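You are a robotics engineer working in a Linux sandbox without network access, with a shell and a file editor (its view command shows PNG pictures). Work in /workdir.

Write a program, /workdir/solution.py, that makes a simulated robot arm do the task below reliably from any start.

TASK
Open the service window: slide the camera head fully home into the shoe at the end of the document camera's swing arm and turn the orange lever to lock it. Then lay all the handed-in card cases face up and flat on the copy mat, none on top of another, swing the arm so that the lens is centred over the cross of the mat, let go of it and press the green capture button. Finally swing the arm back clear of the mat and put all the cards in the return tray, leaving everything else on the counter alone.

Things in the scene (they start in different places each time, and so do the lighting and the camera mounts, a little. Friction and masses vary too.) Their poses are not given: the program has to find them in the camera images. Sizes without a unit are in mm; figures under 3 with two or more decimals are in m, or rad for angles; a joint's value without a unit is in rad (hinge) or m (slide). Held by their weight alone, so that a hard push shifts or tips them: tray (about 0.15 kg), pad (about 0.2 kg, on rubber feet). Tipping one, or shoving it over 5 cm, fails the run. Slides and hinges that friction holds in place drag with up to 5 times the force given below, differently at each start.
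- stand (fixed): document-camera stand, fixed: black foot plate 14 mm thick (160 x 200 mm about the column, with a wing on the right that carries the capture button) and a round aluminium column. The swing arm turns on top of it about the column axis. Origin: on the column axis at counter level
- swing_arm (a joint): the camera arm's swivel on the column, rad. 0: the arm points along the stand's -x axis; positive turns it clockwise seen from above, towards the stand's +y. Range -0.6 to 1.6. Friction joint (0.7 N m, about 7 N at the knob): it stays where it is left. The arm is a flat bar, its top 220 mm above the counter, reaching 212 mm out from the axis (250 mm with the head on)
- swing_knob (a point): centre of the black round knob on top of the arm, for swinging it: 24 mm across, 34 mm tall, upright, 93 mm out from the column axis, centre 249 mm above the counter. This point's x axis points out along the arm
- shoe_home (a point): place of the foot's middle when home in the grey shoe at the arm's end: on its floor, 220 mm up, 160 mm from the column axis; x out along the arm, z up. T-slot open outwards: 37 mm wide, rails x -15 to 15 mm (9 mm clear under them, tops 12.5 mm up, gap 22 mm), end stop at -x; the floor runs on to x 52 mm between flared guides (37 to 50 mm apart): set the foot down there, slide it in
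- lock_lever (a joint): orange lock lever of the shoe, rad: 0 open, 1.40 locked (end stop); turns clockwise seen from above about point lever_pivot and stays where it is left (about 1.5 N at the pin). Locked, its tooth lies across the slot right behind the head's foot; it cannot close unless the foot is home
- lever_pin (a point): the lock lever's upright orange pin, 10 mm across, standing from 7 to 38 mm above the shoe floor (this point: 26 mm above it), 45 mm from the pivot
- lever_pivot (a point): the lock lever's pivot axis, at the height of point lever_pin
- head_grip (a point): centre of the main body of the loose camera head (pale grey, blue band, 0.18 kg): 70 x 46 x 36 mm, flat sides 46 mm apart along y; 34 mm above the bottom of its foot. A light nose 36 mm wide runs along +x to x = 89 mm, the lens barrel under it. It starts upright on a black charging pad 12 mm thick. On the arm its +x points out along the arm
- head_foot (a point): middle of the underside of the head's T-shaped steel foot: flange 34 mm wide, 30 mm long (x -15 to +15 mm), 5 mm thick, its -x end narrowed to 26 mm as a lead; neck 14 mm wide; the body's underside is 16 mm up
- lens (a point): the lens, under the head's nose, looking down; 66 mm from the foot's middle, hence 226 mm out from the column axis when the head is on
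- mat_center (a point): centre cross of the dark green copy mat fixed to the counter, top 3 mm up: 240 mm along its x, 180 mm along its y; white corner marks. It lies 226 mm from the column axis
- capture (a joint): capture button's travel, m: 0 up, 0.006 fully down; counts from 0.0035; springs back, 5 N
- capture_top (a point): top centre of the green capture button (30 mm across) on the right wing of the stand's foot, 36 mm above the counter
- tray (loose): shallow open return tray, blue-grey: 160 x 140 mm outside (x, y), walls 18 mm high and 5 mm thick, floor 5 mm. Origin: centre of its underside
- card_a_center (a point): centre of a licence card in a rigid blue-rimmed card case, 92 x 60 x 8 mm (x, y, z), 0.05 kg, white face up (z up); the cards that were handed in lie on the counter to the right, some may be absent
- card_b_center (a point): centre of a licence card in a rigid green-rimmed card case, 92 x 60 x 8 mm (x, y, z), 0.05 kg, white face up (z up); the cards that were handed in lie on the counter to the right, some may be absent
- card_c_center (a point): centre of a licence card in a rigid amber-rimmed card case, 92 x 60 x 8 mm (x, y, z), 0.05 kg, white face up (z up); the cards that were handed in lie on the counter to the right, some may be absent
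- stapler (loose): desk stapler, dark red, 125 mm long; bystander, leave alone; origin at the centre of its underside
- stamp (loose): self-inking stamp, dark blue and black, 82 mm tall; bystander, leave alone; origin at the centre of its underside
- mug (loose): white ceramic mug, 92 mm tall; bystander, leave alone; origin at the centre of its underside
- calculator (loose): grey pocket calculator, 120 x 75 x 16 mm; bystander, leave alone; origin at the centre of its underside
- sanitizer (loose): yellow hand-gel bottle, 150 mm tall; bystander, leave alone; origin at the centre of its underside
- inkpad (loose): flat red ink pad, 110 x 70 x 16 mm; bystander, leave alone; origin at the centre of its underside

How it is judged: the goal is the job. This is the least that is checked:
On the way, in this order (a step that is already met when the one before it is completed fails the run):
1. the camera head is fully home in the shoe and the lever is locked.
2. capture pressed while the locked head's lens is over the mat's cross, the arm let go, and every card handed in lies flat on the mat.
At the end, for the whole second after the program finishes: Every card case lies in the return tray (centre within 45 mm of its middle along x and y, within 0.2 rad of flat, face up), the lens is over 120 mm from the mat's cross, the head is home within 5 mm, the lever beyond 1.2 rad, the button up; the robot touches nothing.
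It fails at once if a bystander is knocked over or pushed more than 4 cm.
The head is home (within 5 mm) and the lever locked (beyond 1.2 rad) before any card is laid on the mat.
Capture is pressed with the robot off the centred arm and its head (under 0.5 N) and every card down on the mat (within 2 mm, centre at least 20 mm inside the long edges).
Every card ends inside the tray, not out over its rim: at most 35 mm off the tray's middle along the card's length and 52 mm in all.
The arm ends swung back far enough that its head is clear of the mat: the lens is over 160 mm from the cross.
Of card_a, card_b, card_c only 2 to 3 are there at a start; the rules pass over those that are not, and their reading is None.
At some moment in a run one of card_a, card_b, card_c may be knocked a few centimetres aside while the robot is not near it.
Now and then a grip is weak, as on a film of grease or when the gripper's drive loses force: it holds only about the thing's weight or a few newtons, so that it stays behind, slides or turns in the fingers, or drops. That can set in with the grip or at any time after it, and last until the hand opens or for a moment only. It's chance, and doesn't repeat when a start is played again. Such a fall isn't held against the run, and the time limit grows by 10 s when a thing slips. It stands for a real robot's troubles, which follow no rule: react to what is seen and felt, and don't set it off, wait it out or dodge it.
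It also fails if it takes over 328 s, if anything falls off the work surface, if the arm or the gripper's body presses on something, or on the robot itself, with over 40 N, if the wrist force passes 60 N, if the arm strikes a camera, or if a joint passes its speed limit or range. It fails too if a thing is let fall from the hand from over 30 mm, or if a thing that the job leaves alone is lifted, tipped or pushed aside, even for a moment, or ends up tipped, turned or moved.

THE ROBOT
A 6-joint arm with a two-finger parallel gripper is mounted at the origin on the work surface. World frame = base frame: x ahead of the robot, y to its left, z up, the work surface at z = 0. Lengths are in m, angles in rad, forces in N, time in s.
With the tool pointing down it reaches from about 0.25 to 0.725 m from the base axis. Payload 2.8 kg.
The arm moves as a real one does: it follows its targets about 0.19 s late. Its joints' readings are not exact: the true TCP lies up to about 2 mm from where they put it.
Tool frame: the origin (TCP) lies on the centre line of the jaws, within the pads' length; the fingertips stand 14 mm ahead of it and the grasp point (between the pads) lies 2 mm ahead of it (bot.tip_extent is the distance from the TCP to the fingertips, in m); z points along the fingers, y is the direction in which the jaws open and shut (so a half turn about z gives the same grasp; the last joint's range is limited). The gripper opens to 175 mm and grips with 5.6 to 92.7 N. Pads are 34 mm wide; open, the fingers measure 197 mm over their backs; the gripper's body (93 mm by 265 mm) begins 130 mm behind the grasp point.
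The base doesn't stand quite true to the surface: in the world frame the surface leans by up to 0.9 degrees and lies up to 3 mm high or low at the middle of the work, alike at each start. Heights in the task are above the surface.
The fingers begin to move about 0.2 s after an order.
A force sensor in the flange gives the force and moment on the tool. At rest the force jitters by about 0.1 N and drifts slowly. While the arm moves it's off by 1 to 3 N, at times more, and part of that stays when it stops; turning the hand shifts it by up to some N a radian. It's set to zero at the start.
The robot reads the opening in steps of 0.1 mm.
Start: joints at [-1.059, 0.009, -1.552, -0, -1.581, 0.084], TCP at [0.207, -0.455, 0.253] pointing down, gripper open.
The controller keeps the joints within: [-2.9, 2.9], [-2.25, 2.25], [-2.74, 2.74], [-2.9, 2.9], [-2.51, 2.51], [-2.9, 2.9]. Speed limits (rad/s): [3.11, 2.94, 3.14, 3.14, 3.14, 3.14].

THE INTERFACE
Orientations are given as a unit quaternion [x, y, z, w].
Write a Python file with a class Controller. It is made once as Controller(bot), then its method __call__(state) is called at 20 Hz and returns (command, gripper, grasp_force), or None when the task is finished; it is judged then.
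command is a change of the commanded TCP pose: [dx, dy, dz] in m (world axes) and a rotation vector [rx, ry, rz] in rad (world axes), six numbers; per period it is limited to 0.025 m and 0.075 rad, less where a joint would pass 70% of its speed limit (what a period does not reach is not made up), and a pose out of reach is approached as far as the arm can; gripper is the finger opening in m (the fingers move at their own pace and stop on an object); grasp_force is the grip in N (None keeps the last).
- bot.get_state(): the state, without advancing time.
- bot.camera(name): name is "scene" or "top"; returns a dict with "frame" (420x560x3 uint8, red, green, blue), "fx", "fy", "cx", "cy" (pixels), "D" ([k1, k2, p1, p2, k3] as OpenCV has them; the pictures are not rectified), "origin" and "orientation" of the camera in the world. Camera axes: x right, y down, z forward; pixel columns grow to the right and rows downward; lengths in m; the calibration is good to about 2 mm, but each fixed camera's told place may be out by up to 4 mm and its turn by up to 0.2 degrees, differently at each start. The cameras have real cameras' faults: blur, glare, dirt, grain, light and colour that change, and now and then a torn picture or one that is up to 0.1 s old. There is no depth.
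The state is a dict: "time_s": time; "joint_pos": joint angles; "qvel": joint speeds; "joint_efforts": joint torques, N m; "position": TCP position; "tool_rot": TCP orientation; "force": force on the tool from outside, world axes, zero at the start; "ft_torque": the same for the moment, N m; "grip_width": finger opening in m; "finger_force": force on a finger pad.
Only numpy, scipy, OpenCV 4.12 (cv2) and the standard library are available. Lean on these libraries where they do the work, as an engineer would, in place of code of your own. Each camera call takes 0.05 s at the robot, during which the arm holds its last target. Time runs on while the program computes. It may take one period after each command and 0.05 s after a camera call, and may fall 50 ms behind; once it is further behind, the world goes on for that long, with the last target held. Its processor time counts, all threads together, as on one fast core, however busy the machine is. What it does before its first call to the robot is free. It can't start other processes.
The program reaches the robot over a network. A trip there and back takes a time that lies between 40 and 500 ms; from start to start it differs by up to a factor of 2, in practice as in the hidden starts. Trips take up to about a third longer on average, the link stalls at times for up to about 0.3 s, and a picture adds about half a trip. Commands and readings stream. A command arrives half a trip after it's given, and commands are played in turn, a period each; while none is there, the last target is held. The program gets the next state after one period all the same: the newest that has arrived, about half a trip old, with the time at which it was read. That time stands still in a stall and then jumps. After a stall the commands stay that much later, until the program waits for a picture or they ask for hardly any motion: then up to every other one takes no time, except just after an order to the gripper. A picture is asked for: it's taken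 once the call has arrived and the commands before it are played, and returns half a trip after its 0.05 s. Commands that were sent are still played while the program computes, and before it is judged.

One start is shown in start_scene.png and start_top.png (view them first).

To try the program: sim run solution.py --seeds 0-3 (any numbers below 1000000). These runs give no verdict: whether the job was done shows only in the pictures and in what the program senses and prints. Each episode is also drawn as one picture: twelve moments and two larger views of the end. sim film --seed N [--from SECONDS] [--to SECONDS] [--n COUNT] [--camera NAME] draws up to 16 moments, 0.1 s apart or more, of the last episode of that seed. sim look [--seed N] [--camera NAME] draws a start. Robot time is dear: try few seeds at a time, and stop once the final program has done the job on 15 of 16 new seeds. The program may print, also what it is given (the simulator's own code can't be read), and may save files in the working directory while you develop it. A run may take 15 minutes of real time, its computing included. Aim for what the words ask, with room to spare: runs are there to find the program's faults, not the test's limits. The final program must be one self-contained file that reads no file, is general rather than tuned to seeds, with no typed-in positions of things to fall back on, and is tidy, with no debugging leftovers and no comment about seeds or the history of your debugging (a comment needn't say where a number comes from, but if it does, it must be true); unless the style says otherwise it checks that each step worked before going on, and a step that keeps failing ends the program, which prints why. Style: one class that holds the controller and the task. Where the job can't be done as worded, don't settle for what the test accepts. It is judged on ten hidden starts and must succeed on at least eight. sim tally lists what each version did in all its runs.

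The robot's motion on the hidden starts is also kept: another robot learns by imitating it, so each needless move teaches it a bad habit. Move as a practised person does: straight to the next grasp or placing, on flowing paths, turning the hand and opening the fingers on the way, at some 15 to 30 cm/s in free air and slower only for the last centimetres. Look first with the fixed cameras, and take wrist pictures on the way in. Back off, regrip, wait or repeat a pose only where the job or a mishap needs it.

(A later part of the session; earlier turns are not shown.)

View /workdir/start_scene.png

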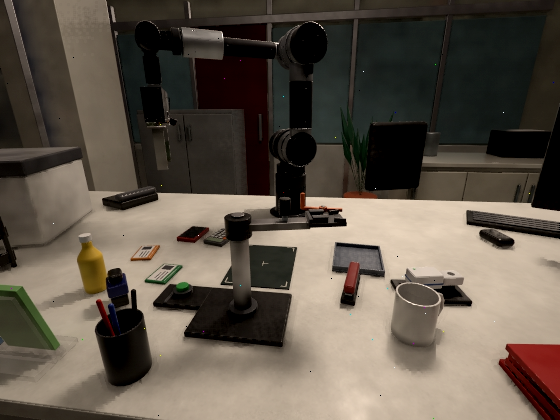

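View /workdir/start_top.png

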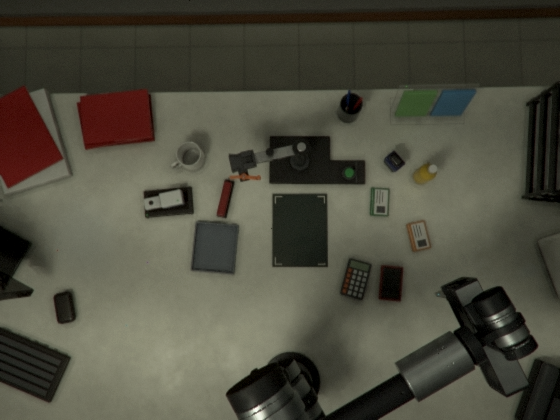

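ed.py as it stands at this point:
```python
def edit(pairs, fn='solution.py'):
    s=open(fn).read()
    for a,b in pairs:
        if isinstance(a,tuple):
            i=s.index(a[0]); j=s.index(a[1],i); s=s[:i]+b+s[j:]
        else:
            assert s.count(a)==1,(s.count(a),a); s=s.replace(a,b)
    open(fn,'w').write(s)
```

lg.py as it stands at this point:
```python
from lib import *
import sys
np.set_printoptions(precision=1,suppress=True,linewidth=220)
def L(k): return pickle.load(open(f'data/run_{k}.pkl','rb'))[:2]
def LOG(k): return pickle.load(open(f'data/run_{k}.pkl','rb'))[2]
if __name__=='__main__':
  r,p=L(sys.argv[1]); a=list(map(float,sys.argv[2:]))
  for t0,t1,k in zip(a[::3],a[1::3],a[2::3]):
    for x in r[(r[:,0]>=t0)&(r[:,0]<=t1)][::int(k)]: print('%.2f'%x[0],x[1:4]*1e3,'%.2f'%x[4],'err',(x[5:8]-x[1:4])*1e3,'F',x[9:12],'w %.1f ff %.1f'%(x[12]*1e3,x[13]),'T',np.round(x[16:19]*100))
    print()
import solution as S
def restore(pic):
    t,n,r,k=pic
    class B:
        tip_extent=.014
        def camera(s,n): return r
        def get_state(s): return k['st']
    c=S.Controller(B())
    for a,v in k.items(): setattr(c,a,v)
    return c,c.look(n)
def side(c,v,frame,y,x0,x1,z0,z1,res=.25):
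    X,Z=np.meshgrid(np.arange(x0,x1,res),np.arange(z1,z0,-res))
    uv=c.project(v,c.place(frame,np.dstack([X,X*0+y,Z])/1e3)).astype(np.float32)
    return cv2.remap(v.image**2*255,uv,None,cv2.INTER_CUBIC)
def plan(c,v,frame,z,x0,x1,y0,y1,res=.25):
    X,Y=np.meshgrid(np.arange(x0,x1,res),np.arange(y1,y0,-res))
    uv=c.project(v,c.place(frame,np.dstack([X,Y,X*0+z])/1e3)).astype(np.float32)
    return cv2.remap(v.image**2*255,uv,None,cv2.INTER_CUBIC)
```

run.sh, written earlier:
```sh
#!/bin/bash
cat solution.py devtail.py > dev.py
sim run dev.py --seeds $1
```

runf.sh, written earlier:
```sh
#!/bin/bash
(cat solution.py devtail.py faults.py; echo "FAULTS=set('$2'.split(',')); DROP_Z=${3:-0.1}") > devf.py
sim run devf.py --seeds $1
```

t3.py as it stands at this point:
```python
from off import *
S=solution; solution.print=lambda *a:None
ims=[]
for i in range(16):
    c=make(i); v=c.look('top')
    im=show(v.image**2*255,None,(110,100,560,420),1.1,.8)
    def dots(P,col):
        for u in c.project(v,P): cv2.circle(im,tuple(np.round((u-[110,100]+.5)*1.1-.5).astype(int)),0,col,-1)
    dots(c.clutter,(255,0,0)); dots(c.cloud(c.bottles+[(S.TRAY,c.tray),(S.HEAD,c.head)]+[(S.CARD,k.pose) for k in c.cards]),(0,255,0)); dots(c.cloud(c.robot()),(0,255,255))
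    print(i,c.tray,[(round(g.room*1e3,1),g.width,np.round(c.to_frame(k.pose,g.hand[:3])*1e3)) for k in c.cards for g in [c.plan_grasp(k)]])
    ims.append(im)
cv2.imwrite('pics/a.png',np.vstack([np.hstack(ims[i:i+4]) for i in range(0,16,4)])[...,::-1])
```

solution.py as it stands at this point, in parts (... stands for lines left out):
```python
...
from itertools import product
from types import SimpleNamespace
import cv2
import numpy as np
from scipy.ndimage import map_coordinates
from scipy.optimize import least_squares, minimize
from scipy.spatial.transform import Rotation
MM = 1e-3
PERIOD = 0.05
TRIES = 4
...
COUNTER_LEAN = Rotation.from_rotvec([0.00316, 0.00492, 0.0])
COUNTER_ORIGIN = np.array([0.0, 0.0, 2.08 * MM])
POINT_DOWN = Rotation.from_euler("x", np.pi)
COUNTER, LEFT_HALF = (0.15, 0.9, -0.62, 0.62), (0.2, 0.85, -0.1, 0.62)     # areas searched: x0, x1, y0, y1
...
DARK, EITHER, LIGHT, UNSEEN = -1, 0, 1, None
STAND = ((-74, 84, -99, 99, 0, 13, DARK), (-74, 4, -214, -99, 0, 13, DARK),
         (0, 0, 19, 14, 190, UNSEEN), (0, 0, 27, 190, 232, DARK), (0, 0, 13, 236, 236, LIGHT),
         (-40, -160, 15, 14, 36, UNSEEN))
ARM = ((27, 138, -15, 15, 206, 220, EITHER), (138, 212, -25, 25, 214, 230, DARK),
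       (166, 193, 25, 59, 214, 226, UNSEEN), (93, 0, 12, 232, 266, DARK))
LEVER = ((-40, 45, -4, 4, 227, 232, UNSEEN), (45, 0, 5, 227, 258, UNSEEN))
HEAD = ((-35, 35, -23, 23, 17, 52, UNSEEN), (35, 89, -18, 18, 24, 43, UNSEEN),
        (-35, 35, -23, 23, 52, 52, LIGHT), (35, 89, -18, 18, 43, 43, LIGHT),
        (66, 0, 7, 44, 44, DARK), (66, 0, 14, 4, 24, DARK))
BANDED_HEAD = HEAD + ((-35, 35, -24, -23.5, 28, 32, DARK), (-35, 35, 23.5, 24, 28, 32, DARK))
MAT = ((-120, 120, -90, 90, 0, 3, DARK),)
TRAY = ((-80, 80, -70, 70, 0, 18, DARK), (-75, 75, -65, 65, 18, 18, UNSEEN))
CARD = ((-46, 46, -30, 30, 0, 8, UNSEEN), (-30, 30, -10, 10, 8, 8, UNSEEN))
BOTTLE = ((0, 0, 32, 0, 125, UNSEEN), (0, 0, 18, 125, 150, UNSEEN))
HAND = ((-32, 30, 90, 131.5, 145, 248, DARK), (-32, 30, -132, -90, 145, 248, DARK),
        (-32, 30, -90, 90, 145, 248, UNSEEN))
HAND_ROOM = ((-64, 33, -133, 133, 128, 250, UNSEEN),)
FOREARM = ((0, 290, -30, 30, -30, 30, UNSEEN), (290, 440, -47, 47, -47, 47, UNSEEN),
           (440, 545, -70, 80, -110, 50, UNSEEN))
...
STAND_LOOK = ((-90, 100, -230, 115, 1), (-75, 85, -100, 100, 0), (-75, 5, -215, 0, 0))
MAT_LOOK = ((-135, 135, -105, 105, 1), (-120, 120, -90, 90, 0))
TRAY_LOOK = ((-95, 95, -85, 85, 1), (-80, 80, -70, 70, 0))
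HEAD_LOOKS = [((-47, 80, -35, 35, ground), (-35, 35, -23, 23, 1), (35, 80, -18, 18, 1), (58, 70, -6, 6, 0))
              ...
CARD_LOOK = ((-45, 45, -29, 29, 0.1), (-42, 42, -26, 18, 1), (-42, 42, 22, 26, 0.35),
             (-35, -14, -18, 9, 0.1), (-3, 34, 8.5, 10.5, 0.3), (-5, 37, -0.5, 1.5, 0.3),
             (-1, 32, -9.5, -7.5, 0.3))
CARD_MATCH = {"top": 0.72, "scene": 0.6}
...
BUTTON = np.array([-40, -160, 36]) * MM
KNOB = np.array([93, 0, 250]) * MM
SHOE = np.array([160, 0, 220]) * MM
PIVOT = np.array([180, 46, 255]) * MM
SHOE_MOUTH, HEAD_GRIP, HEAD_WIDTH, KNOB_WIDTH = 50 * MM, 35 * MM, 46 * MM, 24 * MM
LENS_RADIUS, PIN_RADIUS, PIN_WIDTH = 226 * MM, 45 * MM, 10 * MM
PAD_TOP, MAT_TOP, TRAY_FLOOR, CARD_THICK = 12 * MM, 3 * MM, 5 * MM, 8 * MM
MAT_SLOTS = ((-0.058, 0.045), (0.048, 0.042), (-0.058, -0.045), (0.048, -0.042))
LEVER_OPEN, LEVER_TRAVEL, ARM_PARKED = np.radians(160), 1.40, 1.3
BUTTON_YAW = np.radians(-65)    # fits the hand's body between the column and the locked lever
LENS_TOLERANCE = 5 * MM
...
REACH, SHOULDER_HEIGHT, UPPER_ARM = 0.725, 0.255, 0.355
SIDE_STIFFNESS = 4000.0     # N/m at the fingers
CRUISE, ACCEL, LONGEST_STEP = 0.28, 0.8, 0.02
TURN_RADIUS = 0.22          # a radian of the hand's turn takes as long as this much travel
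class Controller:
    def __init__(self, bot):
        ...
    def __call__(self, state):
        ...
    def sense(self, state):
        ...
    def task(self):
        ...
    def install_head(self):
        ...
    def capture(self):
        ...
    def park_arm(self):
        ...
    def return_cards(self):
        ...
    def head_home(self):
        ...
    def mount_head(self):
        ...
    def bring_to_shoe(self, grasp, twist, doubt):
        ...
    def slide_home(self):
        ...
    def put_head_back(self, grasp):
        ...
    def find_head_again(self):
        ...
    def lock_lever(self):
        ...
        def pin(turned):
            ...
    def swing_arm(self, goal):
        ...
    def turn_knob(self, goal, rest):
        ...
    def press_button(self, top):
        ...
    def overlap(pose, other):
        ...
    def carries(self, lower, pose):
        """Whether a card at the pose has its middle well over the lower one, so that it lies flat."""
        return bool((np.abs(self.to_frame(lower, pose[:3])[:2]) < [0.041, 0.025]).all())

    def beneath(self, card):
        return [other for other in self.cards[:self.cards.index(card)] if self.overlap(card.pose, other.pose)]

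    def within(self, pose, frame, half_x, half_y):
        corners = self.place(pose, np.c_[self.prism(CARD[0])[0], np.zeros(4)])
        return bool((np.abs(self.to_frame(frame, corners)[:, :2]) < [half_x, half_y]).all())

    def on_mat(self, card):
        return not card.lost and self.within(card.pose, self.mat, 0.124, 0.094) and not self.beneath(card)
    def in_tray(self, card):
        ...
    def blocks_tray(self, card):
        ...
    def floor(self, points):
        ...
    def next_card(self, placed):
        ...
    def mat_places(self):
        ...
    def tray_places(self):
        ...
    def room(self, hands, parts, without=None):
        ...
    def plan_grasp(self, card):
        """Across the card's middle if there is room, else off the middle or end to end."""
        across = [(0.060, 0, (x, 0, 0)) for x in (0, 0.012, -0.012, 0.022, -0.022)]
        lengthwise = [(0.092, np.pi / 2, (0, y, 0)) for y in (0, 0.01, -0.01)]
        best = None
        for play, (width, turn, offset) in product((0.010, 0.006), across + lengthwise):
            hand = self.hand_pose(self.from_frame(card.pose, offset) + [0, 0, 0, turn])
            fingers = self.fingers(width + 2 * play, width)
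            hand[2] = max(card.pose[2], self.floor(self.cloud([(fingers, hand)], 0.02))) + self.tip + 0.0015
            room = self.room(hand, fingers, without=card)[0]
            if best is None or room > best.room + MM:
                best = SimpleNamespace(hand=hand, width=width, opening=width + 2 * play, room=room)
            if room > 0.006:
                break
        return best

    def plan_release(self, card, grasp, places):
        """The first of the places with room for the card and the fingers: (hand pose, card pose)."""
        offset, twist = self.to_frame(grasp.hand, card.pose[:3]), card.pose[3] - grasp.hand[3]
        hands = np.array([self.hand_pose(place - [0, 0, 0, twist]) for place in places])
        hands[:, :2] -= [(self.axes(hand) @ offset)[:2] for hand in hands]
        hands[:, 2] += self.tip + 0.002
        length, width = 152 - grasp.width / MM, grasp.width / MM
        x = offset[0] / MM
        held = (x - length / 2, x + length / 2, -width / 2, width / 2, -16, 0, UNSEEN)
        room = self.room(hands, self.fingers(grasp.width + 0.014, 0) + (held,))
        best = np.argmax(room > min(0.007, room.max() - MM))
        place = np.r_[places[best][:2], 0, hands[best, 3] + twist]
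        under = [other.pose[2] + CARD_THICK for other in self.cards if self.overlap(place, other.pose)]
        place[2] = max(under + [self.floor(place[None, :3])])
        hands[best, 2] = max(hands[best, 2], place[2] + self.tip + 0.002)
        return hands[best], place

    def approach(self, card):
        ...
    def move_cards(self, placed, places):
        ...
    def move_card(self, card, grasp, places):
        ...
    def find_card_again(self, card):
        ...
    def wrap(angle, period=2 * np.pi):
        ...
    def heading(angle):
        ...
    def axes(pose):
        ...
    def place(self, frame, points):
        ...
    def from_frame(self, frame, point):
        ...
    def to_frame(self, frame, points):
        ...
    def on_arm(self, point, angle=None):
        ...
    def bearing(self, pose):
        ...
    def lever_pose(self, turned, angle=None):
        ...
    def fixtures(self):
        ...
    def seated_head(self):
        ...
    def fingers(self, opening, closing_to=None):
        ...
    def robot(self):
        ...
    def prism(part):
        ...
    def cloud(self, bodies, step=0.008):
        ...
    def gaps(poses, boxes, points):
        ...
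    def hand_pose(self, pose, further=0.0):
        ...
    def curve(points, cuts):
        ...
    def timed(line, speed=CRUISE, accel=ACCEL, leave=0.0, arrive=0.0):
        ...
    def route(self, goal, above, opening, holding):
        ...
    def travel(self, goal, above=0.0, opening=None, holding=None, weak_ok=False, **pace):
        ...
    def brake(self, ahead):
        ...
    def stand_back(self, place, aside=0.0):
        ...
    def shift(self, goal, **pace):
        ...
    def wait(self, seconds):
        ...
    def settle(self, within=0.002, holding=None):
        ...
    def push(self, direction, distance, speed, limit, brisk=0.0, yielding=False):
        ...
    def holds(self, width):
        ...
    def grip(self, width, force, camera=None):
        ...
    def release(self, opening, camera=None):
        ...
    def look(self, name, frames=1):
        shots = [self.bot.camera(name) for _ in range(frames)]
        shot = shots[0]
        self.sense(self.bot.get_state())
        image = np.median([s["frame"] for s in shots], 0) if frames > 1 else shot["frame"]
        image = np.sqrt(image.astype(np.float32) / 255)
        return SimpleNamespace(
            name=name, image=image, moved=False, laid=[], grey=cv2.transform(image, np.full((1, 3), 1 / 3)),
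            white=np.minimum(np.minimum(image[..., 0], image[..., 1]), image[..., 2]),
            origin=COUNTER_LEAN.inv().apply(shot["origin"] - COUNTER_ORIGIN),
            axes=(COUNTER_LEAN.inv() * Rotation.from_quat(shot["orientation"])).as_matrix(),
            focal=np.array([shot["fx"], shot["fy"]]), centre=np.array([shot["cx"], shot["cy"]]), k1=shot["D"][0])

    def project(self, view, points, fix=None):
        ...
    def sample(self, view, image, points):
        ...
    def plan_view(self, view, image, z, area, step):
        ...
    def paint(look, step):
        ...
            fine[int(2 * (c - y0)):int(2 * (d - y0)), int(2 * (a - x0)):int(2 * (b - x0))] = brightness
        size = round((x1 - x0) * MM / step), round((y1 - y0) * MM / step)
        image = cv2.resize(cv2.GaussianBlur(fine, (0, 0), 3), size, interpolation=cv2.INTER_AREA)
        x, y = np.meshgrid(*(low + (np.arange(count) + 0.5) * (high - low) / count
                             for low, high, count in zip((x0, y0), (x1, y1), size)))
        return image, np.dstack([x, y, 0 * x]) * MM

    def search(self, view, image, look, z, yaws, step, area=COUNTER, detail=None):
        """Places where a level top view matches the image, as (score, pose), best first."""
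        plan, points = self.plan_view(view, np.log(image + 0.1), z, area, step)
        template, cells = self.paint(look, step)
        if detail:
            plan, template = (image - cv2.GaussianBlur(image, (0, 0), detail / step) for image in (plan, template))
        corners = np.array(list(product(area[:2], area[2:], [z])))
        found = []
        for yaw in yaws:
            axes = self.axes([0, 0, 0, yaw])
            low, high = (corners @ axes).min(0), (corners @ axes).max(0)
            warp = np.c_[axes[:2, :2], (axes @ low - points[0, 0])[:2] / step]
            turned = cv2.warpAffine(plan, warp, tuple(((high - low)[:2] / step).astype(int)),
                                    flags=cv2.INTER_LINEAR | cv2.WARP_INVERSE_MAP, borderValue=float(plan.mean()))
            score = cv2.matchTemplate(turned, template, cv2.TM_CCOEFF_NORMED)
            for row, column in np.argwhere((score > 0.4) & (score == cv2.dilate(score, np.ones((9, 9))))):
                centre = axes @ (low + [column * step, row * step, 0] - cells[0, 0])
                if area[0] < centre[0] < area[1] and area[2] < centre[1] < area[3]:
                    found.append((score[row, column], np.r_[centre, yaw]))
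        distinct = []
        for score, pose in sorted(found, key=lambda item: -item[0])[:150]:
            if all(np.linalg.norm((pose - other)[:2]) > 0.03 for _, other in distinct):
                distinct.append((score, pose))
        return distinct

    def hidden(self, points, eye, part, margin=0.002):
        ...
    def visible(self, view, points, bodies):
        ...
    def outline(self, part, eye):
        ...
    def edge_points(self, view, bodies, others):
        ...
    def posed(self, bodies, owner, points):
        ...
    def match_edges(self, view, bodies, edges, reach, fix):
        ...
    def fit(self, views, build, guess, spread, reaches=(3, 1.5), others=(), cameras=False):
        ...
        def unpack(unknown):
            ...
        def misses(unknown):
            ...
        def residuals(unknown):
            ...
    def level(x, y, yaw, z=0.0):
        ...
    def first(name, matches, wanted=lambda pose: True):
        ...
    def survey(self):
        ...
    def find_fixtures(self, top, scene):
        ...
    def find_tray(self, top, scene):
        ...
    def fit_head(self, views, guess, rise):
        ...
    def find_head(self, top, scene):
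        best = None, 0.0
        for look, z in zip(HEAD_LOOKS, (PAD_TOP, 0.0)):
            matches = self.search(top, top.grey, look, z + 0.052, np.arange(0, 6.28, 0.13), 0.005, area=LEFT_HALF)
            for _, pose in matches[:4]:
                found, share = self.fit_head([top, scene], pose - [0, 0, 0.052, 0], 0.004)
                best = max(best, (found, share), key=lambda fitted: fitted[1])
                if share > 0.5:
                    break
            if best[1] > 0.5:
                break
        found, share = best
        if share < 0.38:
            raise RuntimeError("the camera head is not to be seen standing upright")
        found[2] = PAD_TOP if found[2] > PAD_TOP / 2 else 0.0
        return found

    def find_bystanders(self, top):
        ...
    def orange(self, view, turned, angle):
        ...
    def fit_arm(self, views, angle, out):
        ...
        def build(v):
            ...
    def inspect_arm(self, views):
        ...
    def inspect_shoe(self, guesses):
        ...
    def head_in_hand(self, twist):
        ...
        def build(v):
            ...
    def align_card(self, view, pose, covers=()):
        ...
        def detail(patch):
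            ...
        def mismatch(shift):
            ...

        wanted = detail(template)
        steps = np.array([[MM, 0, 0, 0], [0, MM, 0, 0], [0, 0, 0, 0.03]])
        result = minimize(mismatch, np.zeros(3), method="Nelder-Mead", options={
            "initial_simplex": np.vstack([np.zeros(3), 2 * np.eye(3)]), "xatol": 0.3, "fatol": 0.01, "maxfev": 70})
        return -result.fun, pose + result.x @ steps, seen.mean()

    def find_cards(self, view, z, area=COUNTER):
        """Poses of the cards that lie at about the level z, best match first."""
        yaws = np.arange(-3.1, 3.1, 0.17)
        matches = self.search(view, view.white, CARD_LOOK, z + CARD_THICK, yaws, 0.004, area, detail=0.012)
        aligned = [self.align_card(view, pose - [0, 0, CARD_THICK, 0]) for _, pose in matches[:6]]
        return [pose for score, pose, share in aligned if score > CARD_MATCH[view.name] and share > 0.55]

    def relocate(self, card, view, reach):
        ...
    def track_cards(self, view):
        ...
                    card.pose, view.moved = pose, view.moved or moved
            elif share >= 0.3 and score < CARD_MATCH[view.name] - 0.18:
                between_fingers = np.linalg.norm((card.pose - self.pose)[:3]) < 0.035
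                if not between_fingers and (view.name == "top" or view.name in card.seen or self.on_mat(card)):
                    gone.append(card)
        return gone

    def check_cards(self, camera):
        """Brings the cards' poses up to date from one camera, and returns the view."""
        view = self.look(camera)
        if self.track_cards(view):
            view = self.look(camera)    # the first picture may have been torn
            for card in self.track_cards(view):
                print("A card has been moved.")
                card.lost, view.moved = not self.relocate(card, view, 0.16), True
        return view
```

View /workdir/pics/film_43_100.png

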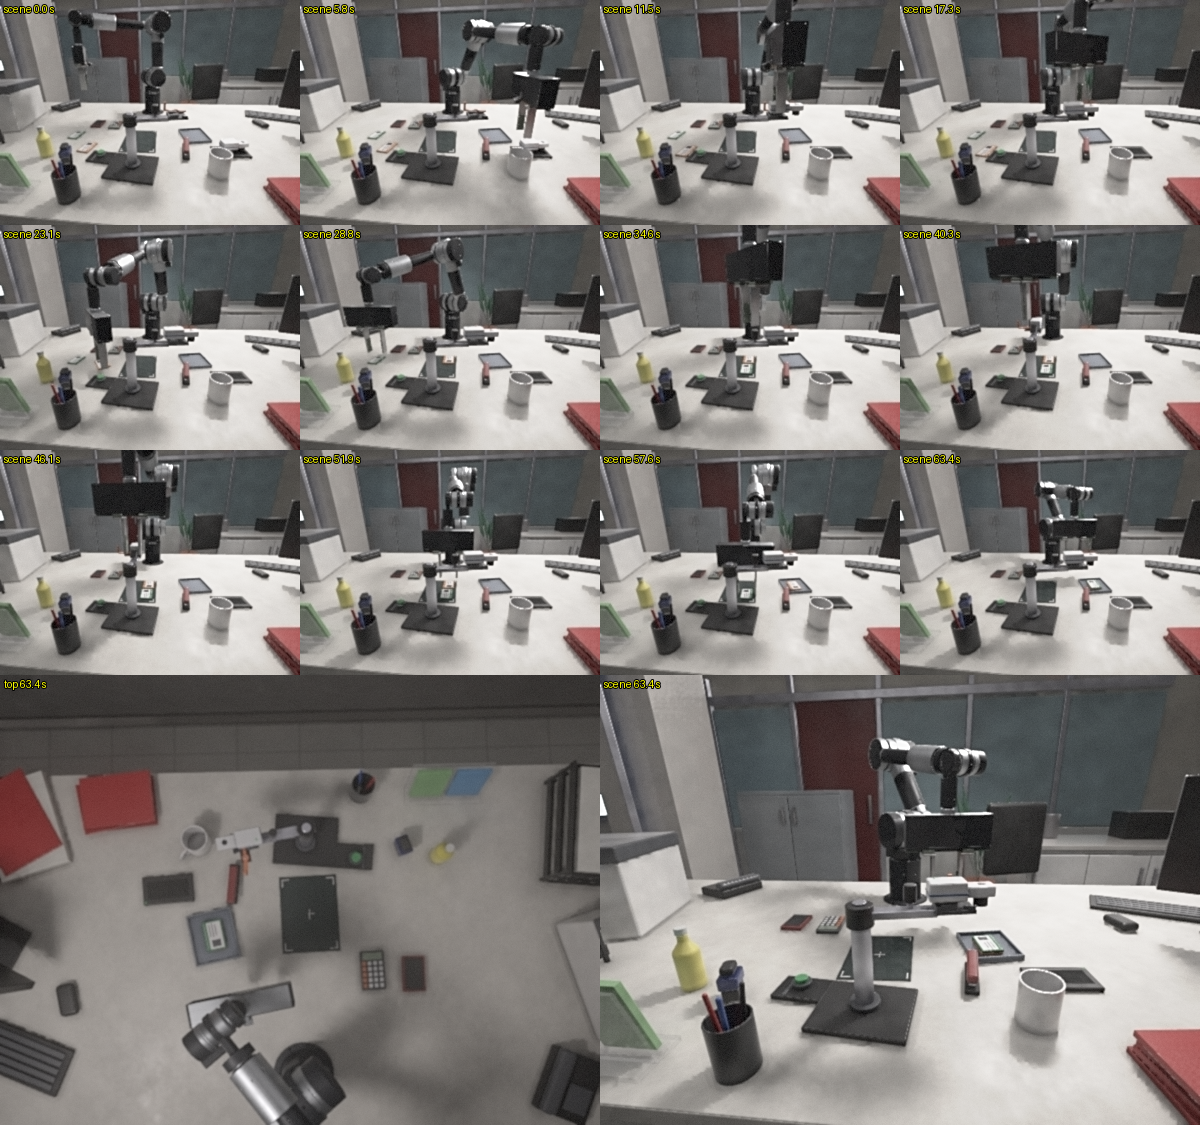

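```bash
cd /workdir && sim run solution.py --seeds 104-107
```

```text
seed 104: ran (63.37 s, 0.67 s of it while the program computed)
  peaks (forces smoothed over 0.04 s; joint_speed as a share of its limit): {'wrist_N': 15.35, 'joint_speed': 0.38}
  printed:
    A card has been moved.
    The card slipped out of the hand.
    Done: the cards are captured and lie in the tray.
seed 105: ran (72.93 s, 0.53 s of it while the program computed)
  peaks (forces smoothed over 0.04 s; joint_speed as a share of its limit): {'wrist_N': 15.07, 'joint_speed': 0.38}
  printed:
    The card slipped out of the hand.
    Done: the cards are captured and lie in the tray.
seed 106: ran (60.75 s, 0.51 s of it while the program computed)
  peaks (forces smoothed over 0.04 s; joint_speed as a share of its limit): {'wrist_N': 15.81, 'joint_speed': 0.37}
  printed:
    A card has been moved.
    Done: the cards are captured and lie in the tray.
seed 107: ran (59.98 s, 0.81 s of it while the program computed)
  peaks (forces smoothed over 0.04 s; joint_speed as a share of its limit): {'wrist_N': 17.12, 'joint_speed': 0.37}
  printed:
    Done: the cards are captured and lie in the tray.
seed 104 drawn, picture: /workdir/pics/film_47_104.png
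seed 105 drawn, picture: /workdir/pics/film_47_105.png
seed 106 drawn, picture: /workdir/pics/film_47_106.png
seed 107 drawn, picture: /workdir/pics/film_47_107.png
4 run
```

```bash
cd /workdir && cat > ends.py <<'EOF'
import cv2,sys,glob,numpy as np
t=[]
for s in sys.argv[1:]:
    im=cv2.imread(sorted(glob.glob(f'pics/film_*_{s}.png'))[-1])
    a=cv2.resize(im[780:1020,130:490],None,fx=1.35,fy=1.35,interpolation=cv2.INTER_CUBIC); b=cv2.resize(im[850:1090,660:1120],None,fx=1.35,fy=1.35,interpolation=cv2.INTER_CUBIC)
    x=np.hstack([a,b[:,:520]]); cv2.putText(x,s,(5,20),0,.7,(0,255,255),2); t.append(x)
cv2.imwrite('pics/a.png',np.vstack([np.hstack(t[i:i+2]) for i in range(0,len(t),2)]))
EOF
python3 ends.py 100 101 102 103 104 105 106 107; sim film --seed 105 --from 38 --to 53 --n 16 --camera top
```

View /workdir/pics/a.png

```text
picture: /workdir/pics/part_1_105.png
```

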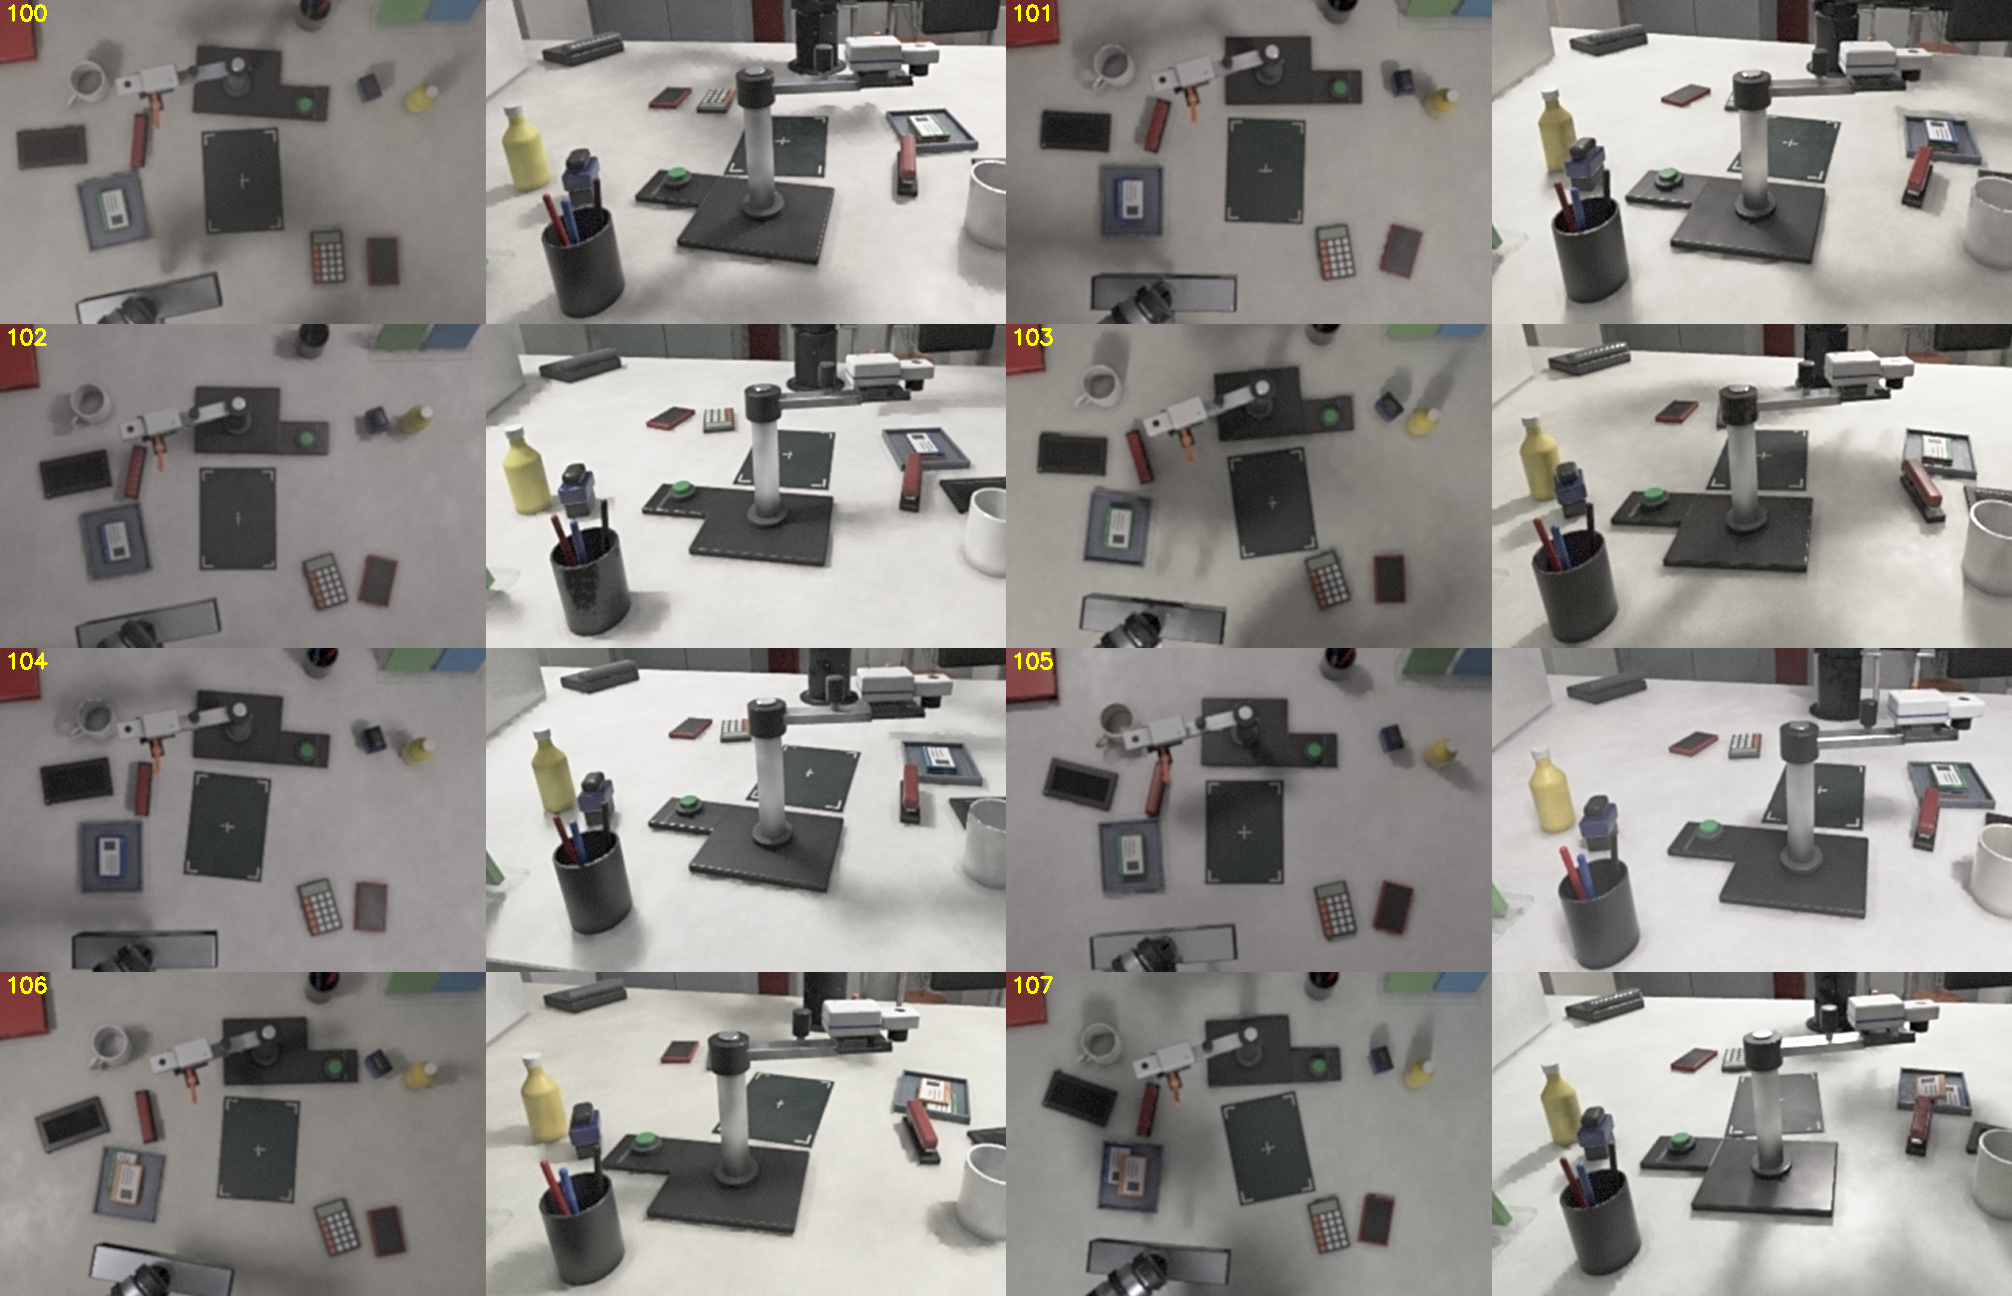

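```bash
cd /workdir && sim film --seed 107 --from 49 --to 60 --n 12 --camera top; python3 -c "
import cv2
im=cv2.imread('pics/film_47_107.png'); import numpy as np
cv2.imwrite('pics/b.png',np.hstack([cv2.resize(im[880:980,175:275],None,fx=7,fy=7,interpolation=cv2.INTER_CUBIC),cv2.resize(im[890:990,935:1035],None,fx=7,fy=7,interpolation=cv2.INTER_CUBIC)]))"
```

View /workdir/pics/b.png

View /workdir/pics/part_1_105.png

```text
picture: /workdir/pics/part_2_107.png
```

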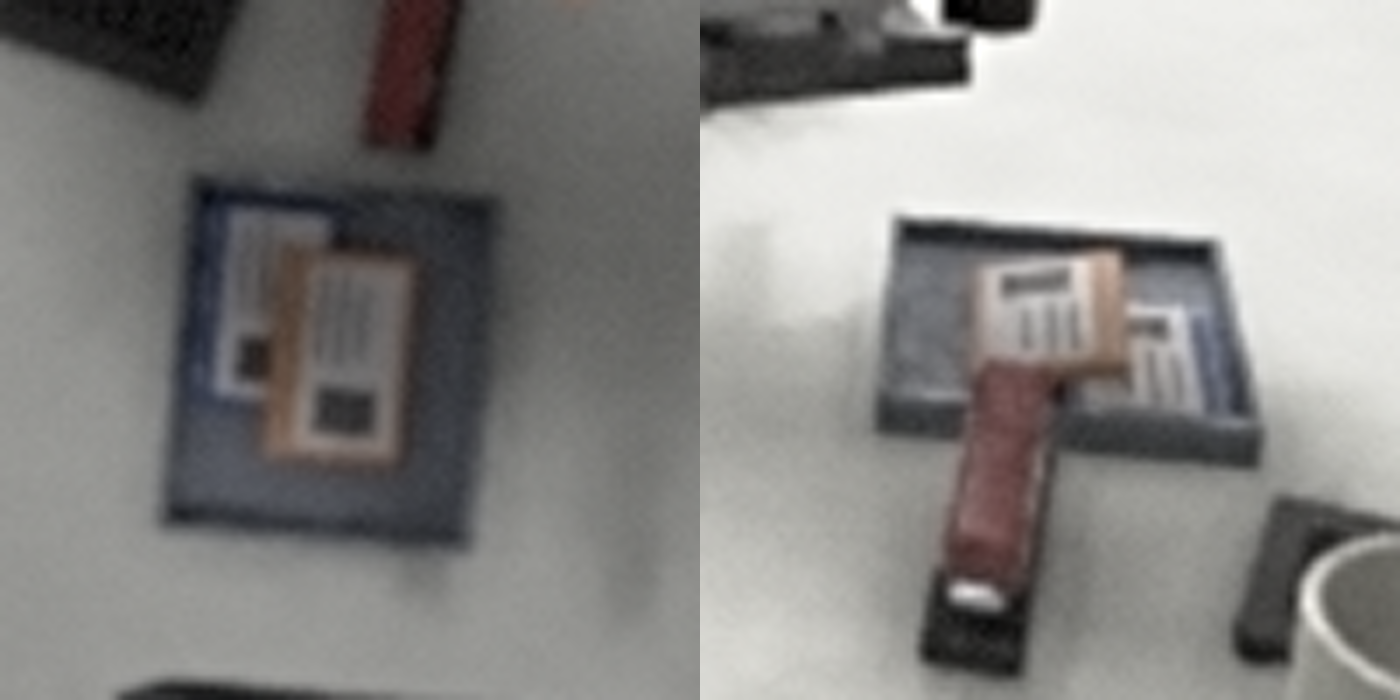

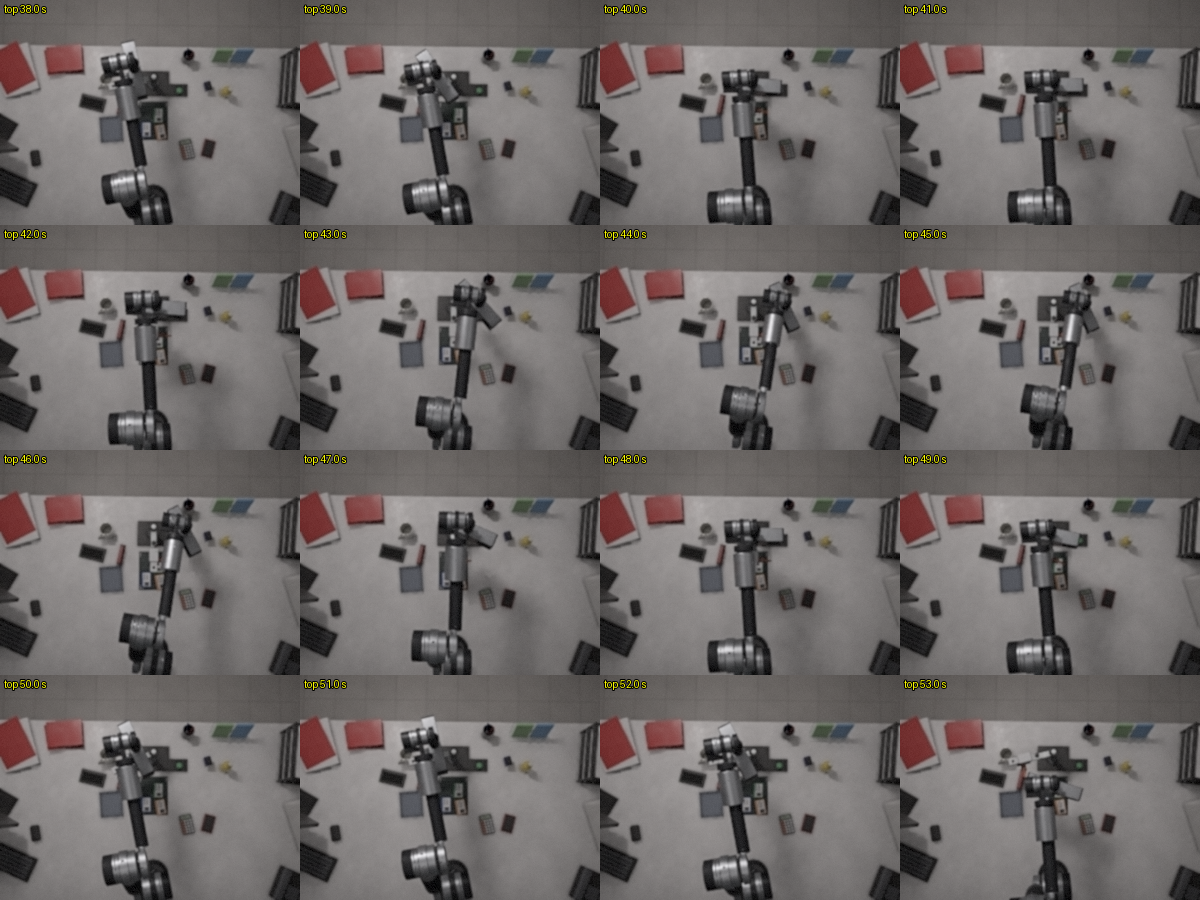

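View /workdir/pics/part_2_107.png

```bash
cd /workdir && ./run.sh 107
```

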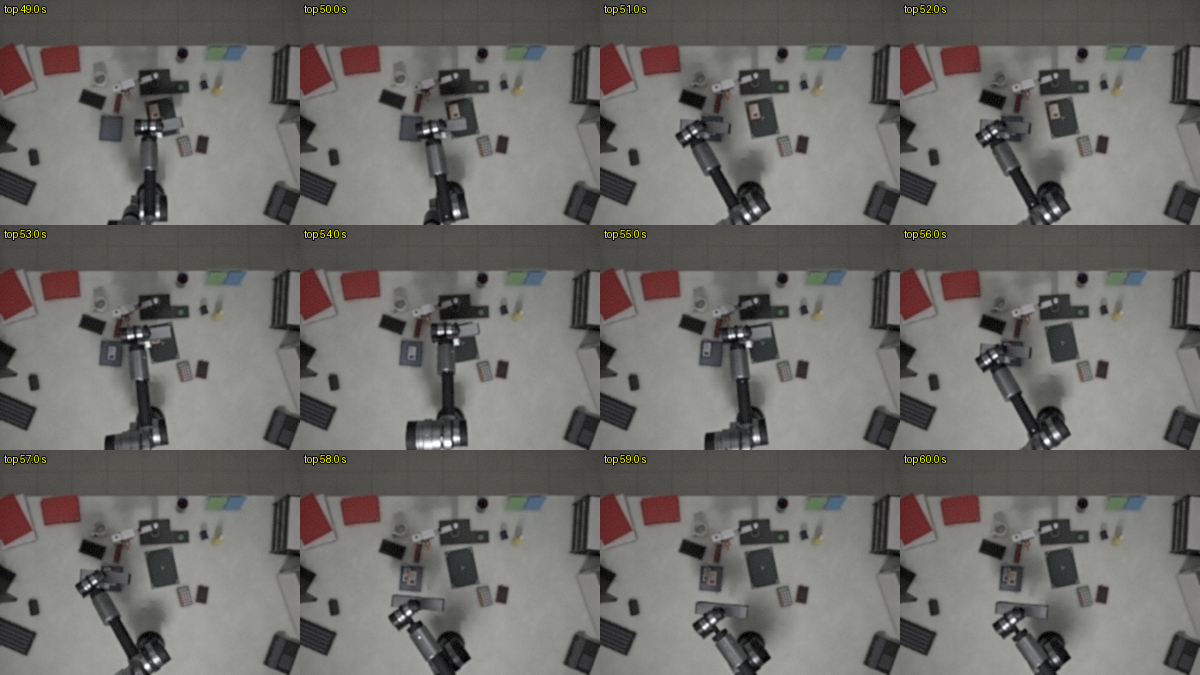

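```text
seed 107: ran (59.41 s, 0.5 s of it while the program computed)
  peaks (forces smoothed over 0.04 s; joint_speed as a share of its limit): {'wrist_N': 17.23, 'joint_speed': 0.37}
  printed:
    57.93 Done: the cards are captured and lie in the tray.
    log 384729
seed 107 drawn, picture: /workdir/pics/film_48_107.png
1 run
```

```bash
cd /workdir && cp solution.py solution_v1.py && cat > e4.py <<'EOF'
from ed import edit
edit([
('''    def within(self, pose, frame''','''    def covers(self, card):
        """The cards that lie on a card, as (parts, pose)."""
        return [(CARD, np.r_[other.pose[:2], card.pose[2] + CARD_THICK, other.pose[3]])
                for other in self.cards[self.cards.index(card) + 1:] if self.overlap(card.pose, other.pose)]

    def within(self, pose, frame'''),
('''        """Across the card's middle if there is room, else off the middle or end to end."""
''','''        """Across the card's middle if there is room, else off the middle or end to end.

        A card that leans on another is taken by the two sides that are equally high.
        """
'''),
('''        best = None
        for play, (width, turn, offset) in product((0.010, 0.006), across + lengthwise):
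''','''        props = [other.pose for other in self.beneath(card) if not self.carries(other.pose, card.pose)]
        ways, best = across + lengthwise, None
        if props:
            x, y, _ = np.abs(self.to_frame(card.pose, props[-1][:3]))
            ways = lengthwise if y / 0.060 > x / 0.092 else across
        for play, (width, turn, offset) in product((0.010, 0.006), ways):
'''),
('''opening=width + 2 * play, room=room)''','''opening=width + 2 * play, room=room,
                                       sag=0.005 * bool(props or card.fell))'''),
('''place[2] + self.tip + 0.002)
        return hands''','''place[2] + self.tip + 0.002 + grasp.sag)
        return hands'''),
('''area=COUNTER, detail=None):
        """Places where a level top view matches the image, as (score, pose), best first."""''',
'''area=COUNTER, detail=None, covers=()):
        """Places where a level top view, or its fine detail, matches the image: (score, pose), best first."""'''),
('''for image in (plan, template))
''','''for image in (plan, template))
            plan *= self.visible(view, points.reshape(-1, 3), covers).reshape(plan.shape)
'''),
(('    def find_cards(self','    def check_cards'),
'''    def find_cards(self, view, z, area=COUNTER, covers=()):
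        """Poses of the cards that lie at about the level z, best match first."""
        yaws = np.arange(-3.1, 3.1, 0.17)
        matches = self.search(view, view.white, CARD_LOOK, z + CARD_THICK, yaws, 0.004, area, 0.012, covers)
        aligned = [self.align_card(view, pose - [0, 0, CARD_THICK, 0], covers) for _, pose in matches[:6]]
        return [pose for score, pose, share in aligned
                if score > CARD_MATCH[view.name] and share > (0.3 if covers else 0.55)]

    def find_stray(self, card, view, reach, covers=()):
        """The pose of a card that is seen round this one's last place and is none of the others, or None."""
        x, y, z = card.pose[:3]
        for pose in self.find_cards(view, z, (x - reach, x + reach, y - reach, y + reach), covers):
            if not any(np.linalg.norm((pose - other.pose)[:2]) < 0.012 and abs(self.wrap(pose[3] - other.pose[3])) < 0.2
                       for other in self.cards if other is not card):
                return pose
        return None

    def relocate(self, card, view, reach):
        """Looks round its last place for a card that has moved. True if it is found."""
        pose = self.find_stray(card, view, reach)
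        if pose is None:
            return False
        self.cards = [other for other in self.cards if other is not card] + [card]
        card.pose, card.seen, card.lost = pose, set(), False
        under = [other.pose[2] + CARD_THICK for other in self.beneath(card) if self.carries(other.pose, pose)]
        pose[2] = max(under + [self.floor(pose[None, :3])])
        card.pose = self.align_card(view, pose)[1]
        return True

    def track_cards(self, view):
        """Follows the cards that are in view, and returns the uncovered ones that are gone from their places."""
        gone = []
        for card in self.cards:
            covers = self.covers(card)
            score, pose, share = self.align_card(view, card.pose, covers)
            if score > CARD_MATCH[view.name]:
                card.lost = False
                card.seen.add(view.name)
                view.found.append(card.number)
                if self.on_mat(card):
                    view.laid.append(card.number)
                moved = np.linalg.norm((pose - card.pose) * [1, 1, 0, 0.04]) > 0.005
                if share > 0.6 and (moved or view.name == "top"):
                    card.pose, view.moved = pose, view.moved or moved
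            elif share >= 0.3 and score < CARD_MATCH[view.name] - 0.18 and not covers:
                between_fingers = np.linalg.norm((card.pose - self.pose)[:3]) < 0.035
                if not between_fingers and (view.name == "top" or view.name in card.seen or self.on_mat(card)):
                    gone.append(card)
        return gone

    def check_stack(self, view):
        """Looks for cards that stick out from under the ones laid on them."""
        for card in self.cards[::-1]:
            covers = self.covers(card)
            if covers and card.number not in view.found and self.cards[-1].number in view.found:
                pose = self.find_stray(card, view, 0.12, covers)
                if pose is not None:
                    print("A card sticks out of the stack.")
                    card.pose, view.moved = pose, True

'''),
('''0.16), True
        return view''','''0.16), True
        if camera == "top":
            self.check_stack(view)
        return view'''),
('moved=False, laid=[], grey=cv2.transform(image, np.full((1, 3), 1 / 3)),','moved=False, found=[], laid=[],\n            grey=cv2.transform(image, np.full((1, 3), 1 / 3)),'),
('''covers and card.number not in view.found and self.cards[-1].number in view.found:''','''covers and card.number not in view.found and self.visible(view, card.pose[None, :3], self.robot())[0]:'''),
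])
EOF
python3 e4.py; cat > t9.py <<'EOF'
from lg import *
import glob,time
for f in sorted(glob.glob('data/run_*.pkl')):
    r,p=pickle.load(open(f,'rb'))[:2]
    for pic in p[-8:]:
        if pic[1]!='top' or not pic[3].get('cards') or 'tray' not in pic[3]: continue
        try: c,v=restore(pic)
        except Exception as e: print(f,e); continue
        for cd in c.cards:
            if not isinstance(getattr(cd,'seen',None),set): cd.seen=set()
        if not any(c.covers(cd) for cd in c.cards): continue
        al=c.align_card; sc=[]
        def a2(view,pose,covers=()):
            o=al(view,pose,covers); sc.append((round(float(o[0]),2),round(float(o[2]),2))); return o
        old=[cd.pose.copy() for cd in c.cards]; c.track_cards(v); c.align_card=a2; t=time.process_time(); c.check_stack(v)
        print(f[9:15],'%.1f'%pic[0],len(c.cards),'%.2fs'%(time.process_time()-t),sorted(sc)[::-1][:3],[(cd.pose-o)*1e3 for cd,o in zip(c.cards,old) if np.abs(cd.pose-o)[:2].max()>.005])
EOF
python3 t9.py
```

```text
379686 74.2 2 0.00s [] []
379686 76.1 2 0.10s [(0.5, 1.0), (0.48, 0.69), (0.42, 1.0)] []
380180 63.0 3 0.00s [] []
380180 65.5 2 0.12s [(0.5, 0.82), (0.5, 0.71), (0.45, 1.0)] []
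380180 68.0 3 0.00s [] []
380180 69.8 3 0.18s [(0.47, 0.61), (0.46, 0.71), (0.46, 0.71)] []
384729 56.1 2 0.00s [] []
A card sticks out of the stack.
384729 57.9 2 0.09s [(0.92, 0.64), (0.42, 1.0), (0.41, 1.0)] [array([23.2, 32.9,  0. ,  2.3]), array([  0.7,  -5. ,   0. , -10.6])]
388130 73.2 2 0.00s [] []
388130 74.9 2 0.10s [(0.48, 1.0), (0.47, 1.0), (0.39, 1.0)] []
389146 55.5 2 0.00s [] []
389146 57.3 2 0.12s [(0.55, 0.59), (0.43, 1.0), (0.42, 1.0)] [array([ 8.6, -0.3,  0. , -1. ])]
389718 94.9 3 0.00s [] []
389718 97.5 2 0.13s [(0.51, 0.69), (0.46, 1.0), (0.43, 1.0)] []
389718 100.0 3 0.00s [] []
389718 101.8 3 0.22s [(0.53, 0.69), (0.52, 0.69), (0.43, 1.0)] []
390859 64.2 2 0.00s [] []
390859 66.1 2 0.11s [(0.53, 1.0), (0.47, 0.7), (0.45, 1.0)] []
395980 60.0 2 0.00s [] []
395980 69.6 2 0.00s [] []
404027 78.3 3 0.00s [] []
404027 81.1 2 0.08s [(0.53, 0.72), (0.42, 1.0), (0.42, 1.0)] []
404027 84.2 3 0.00s [] []
404027 86.1 3 0.17s [(0.53, 0.71), (0.52, 0.72), (0.5, 1.0)] []
410474 59.7 2 0.00s [] []
410474 59.7 2 0.00s [] []
410474 61.7 2 0.06s [(0.45, 0.91), (0.43, 0.71), (0.41, 0.71)] []
410474 61.7 2 0.06s [(0.43, 0.94), (0.42, 0.78), (0.42, 0.71)] []
410474 61.7 2 0.07s [(0.44, 0.94), (0.43, 0.78), (0.43, 0.71)] []
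410474 61.7 2 0.00s [] []
410474 62.8 2 0.00s [] []
416799 62.5 3 0.00s [] []
416799 65.1 2 0.09s [(0.51, 0.71), (0.45, 0.59), (0.44, 0.88)] []
416799 67.6 3 0.00s [] []
416799 69.4 3 0.21s [(0.47, 0.71), (0.47, 0.71), (0.46, 0.59)] []
```

```bash
cd /workdir && cat > e5.py <<'EOF'
from ed import edit
edit([('''                between_fingers = np.linalg.norm((card.pose - self.pose)[:3]) < 0.035
                if not between_fingers and''','''                at_fingers = (np.abs(card.pose - self.pose)[:3] < [0.06, 0.06, 0.04]).all()
                if not at_fingers and''')])
EOF
python3 e5.py; cat >> faults.py <<'EOF'
    def plan_release(s, card, grasp, places):
        hand, place = super().plan_release(card, grasp, places)
        if 'middle' in FAULTS - s.done and abs(place[2] - .013) < .001:
            s.done.add('middle'); print('FAULT middle'); hand = hand + np.r_[s.axes(place) @ [.012, .027, .002], 0]; s.blind = card
        return hand, place
    def check_cards(s, camera):
        b = getattr(s, 'blind', None)
        if b is not None and s.cards and s.cards[-1] is b:
            v = s.look(camera); return v
        if b is not None and any(c is b for c in s.cards): s.blind = None
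        return super().check_cards(camera)
EOF
./run.sh 107; ./runf.sh 101 middle
```

```text
seed 107: ran (66.14 s, 0.78 s of it while the program computed)
  peaks (forces smoothed over 0.04 s; joint_speed as a share of its limit): {'wrist_N': 17.17, 'joint_speed': 0.37}
  printed:
    58.03 A card sticks out of the stack.
    64.59 Done: the cards are captured and lie in the tray.
    log 384729
seed 107 drawn, picture: /workdir/pics/film_49_107.png
1 run
seed 101: ran (74.39 s, 0.64 s of it while the program computed)
  peaks (forces smoothed over 0.04 s; joint_speed as a share of its limit): {'wrist_N': 13.49, 'joint_speed': 0.41}
  printed:
    38.36 A card has been moved.
    60.41 FAULT middle
    61.01 The card slipped out of the hand.
    72.76 Done: the cards are captured and lie in the tray.
    log 395959
seed 101 drawn, picture: /workdir/pics/film_50_101.png
1 run
```

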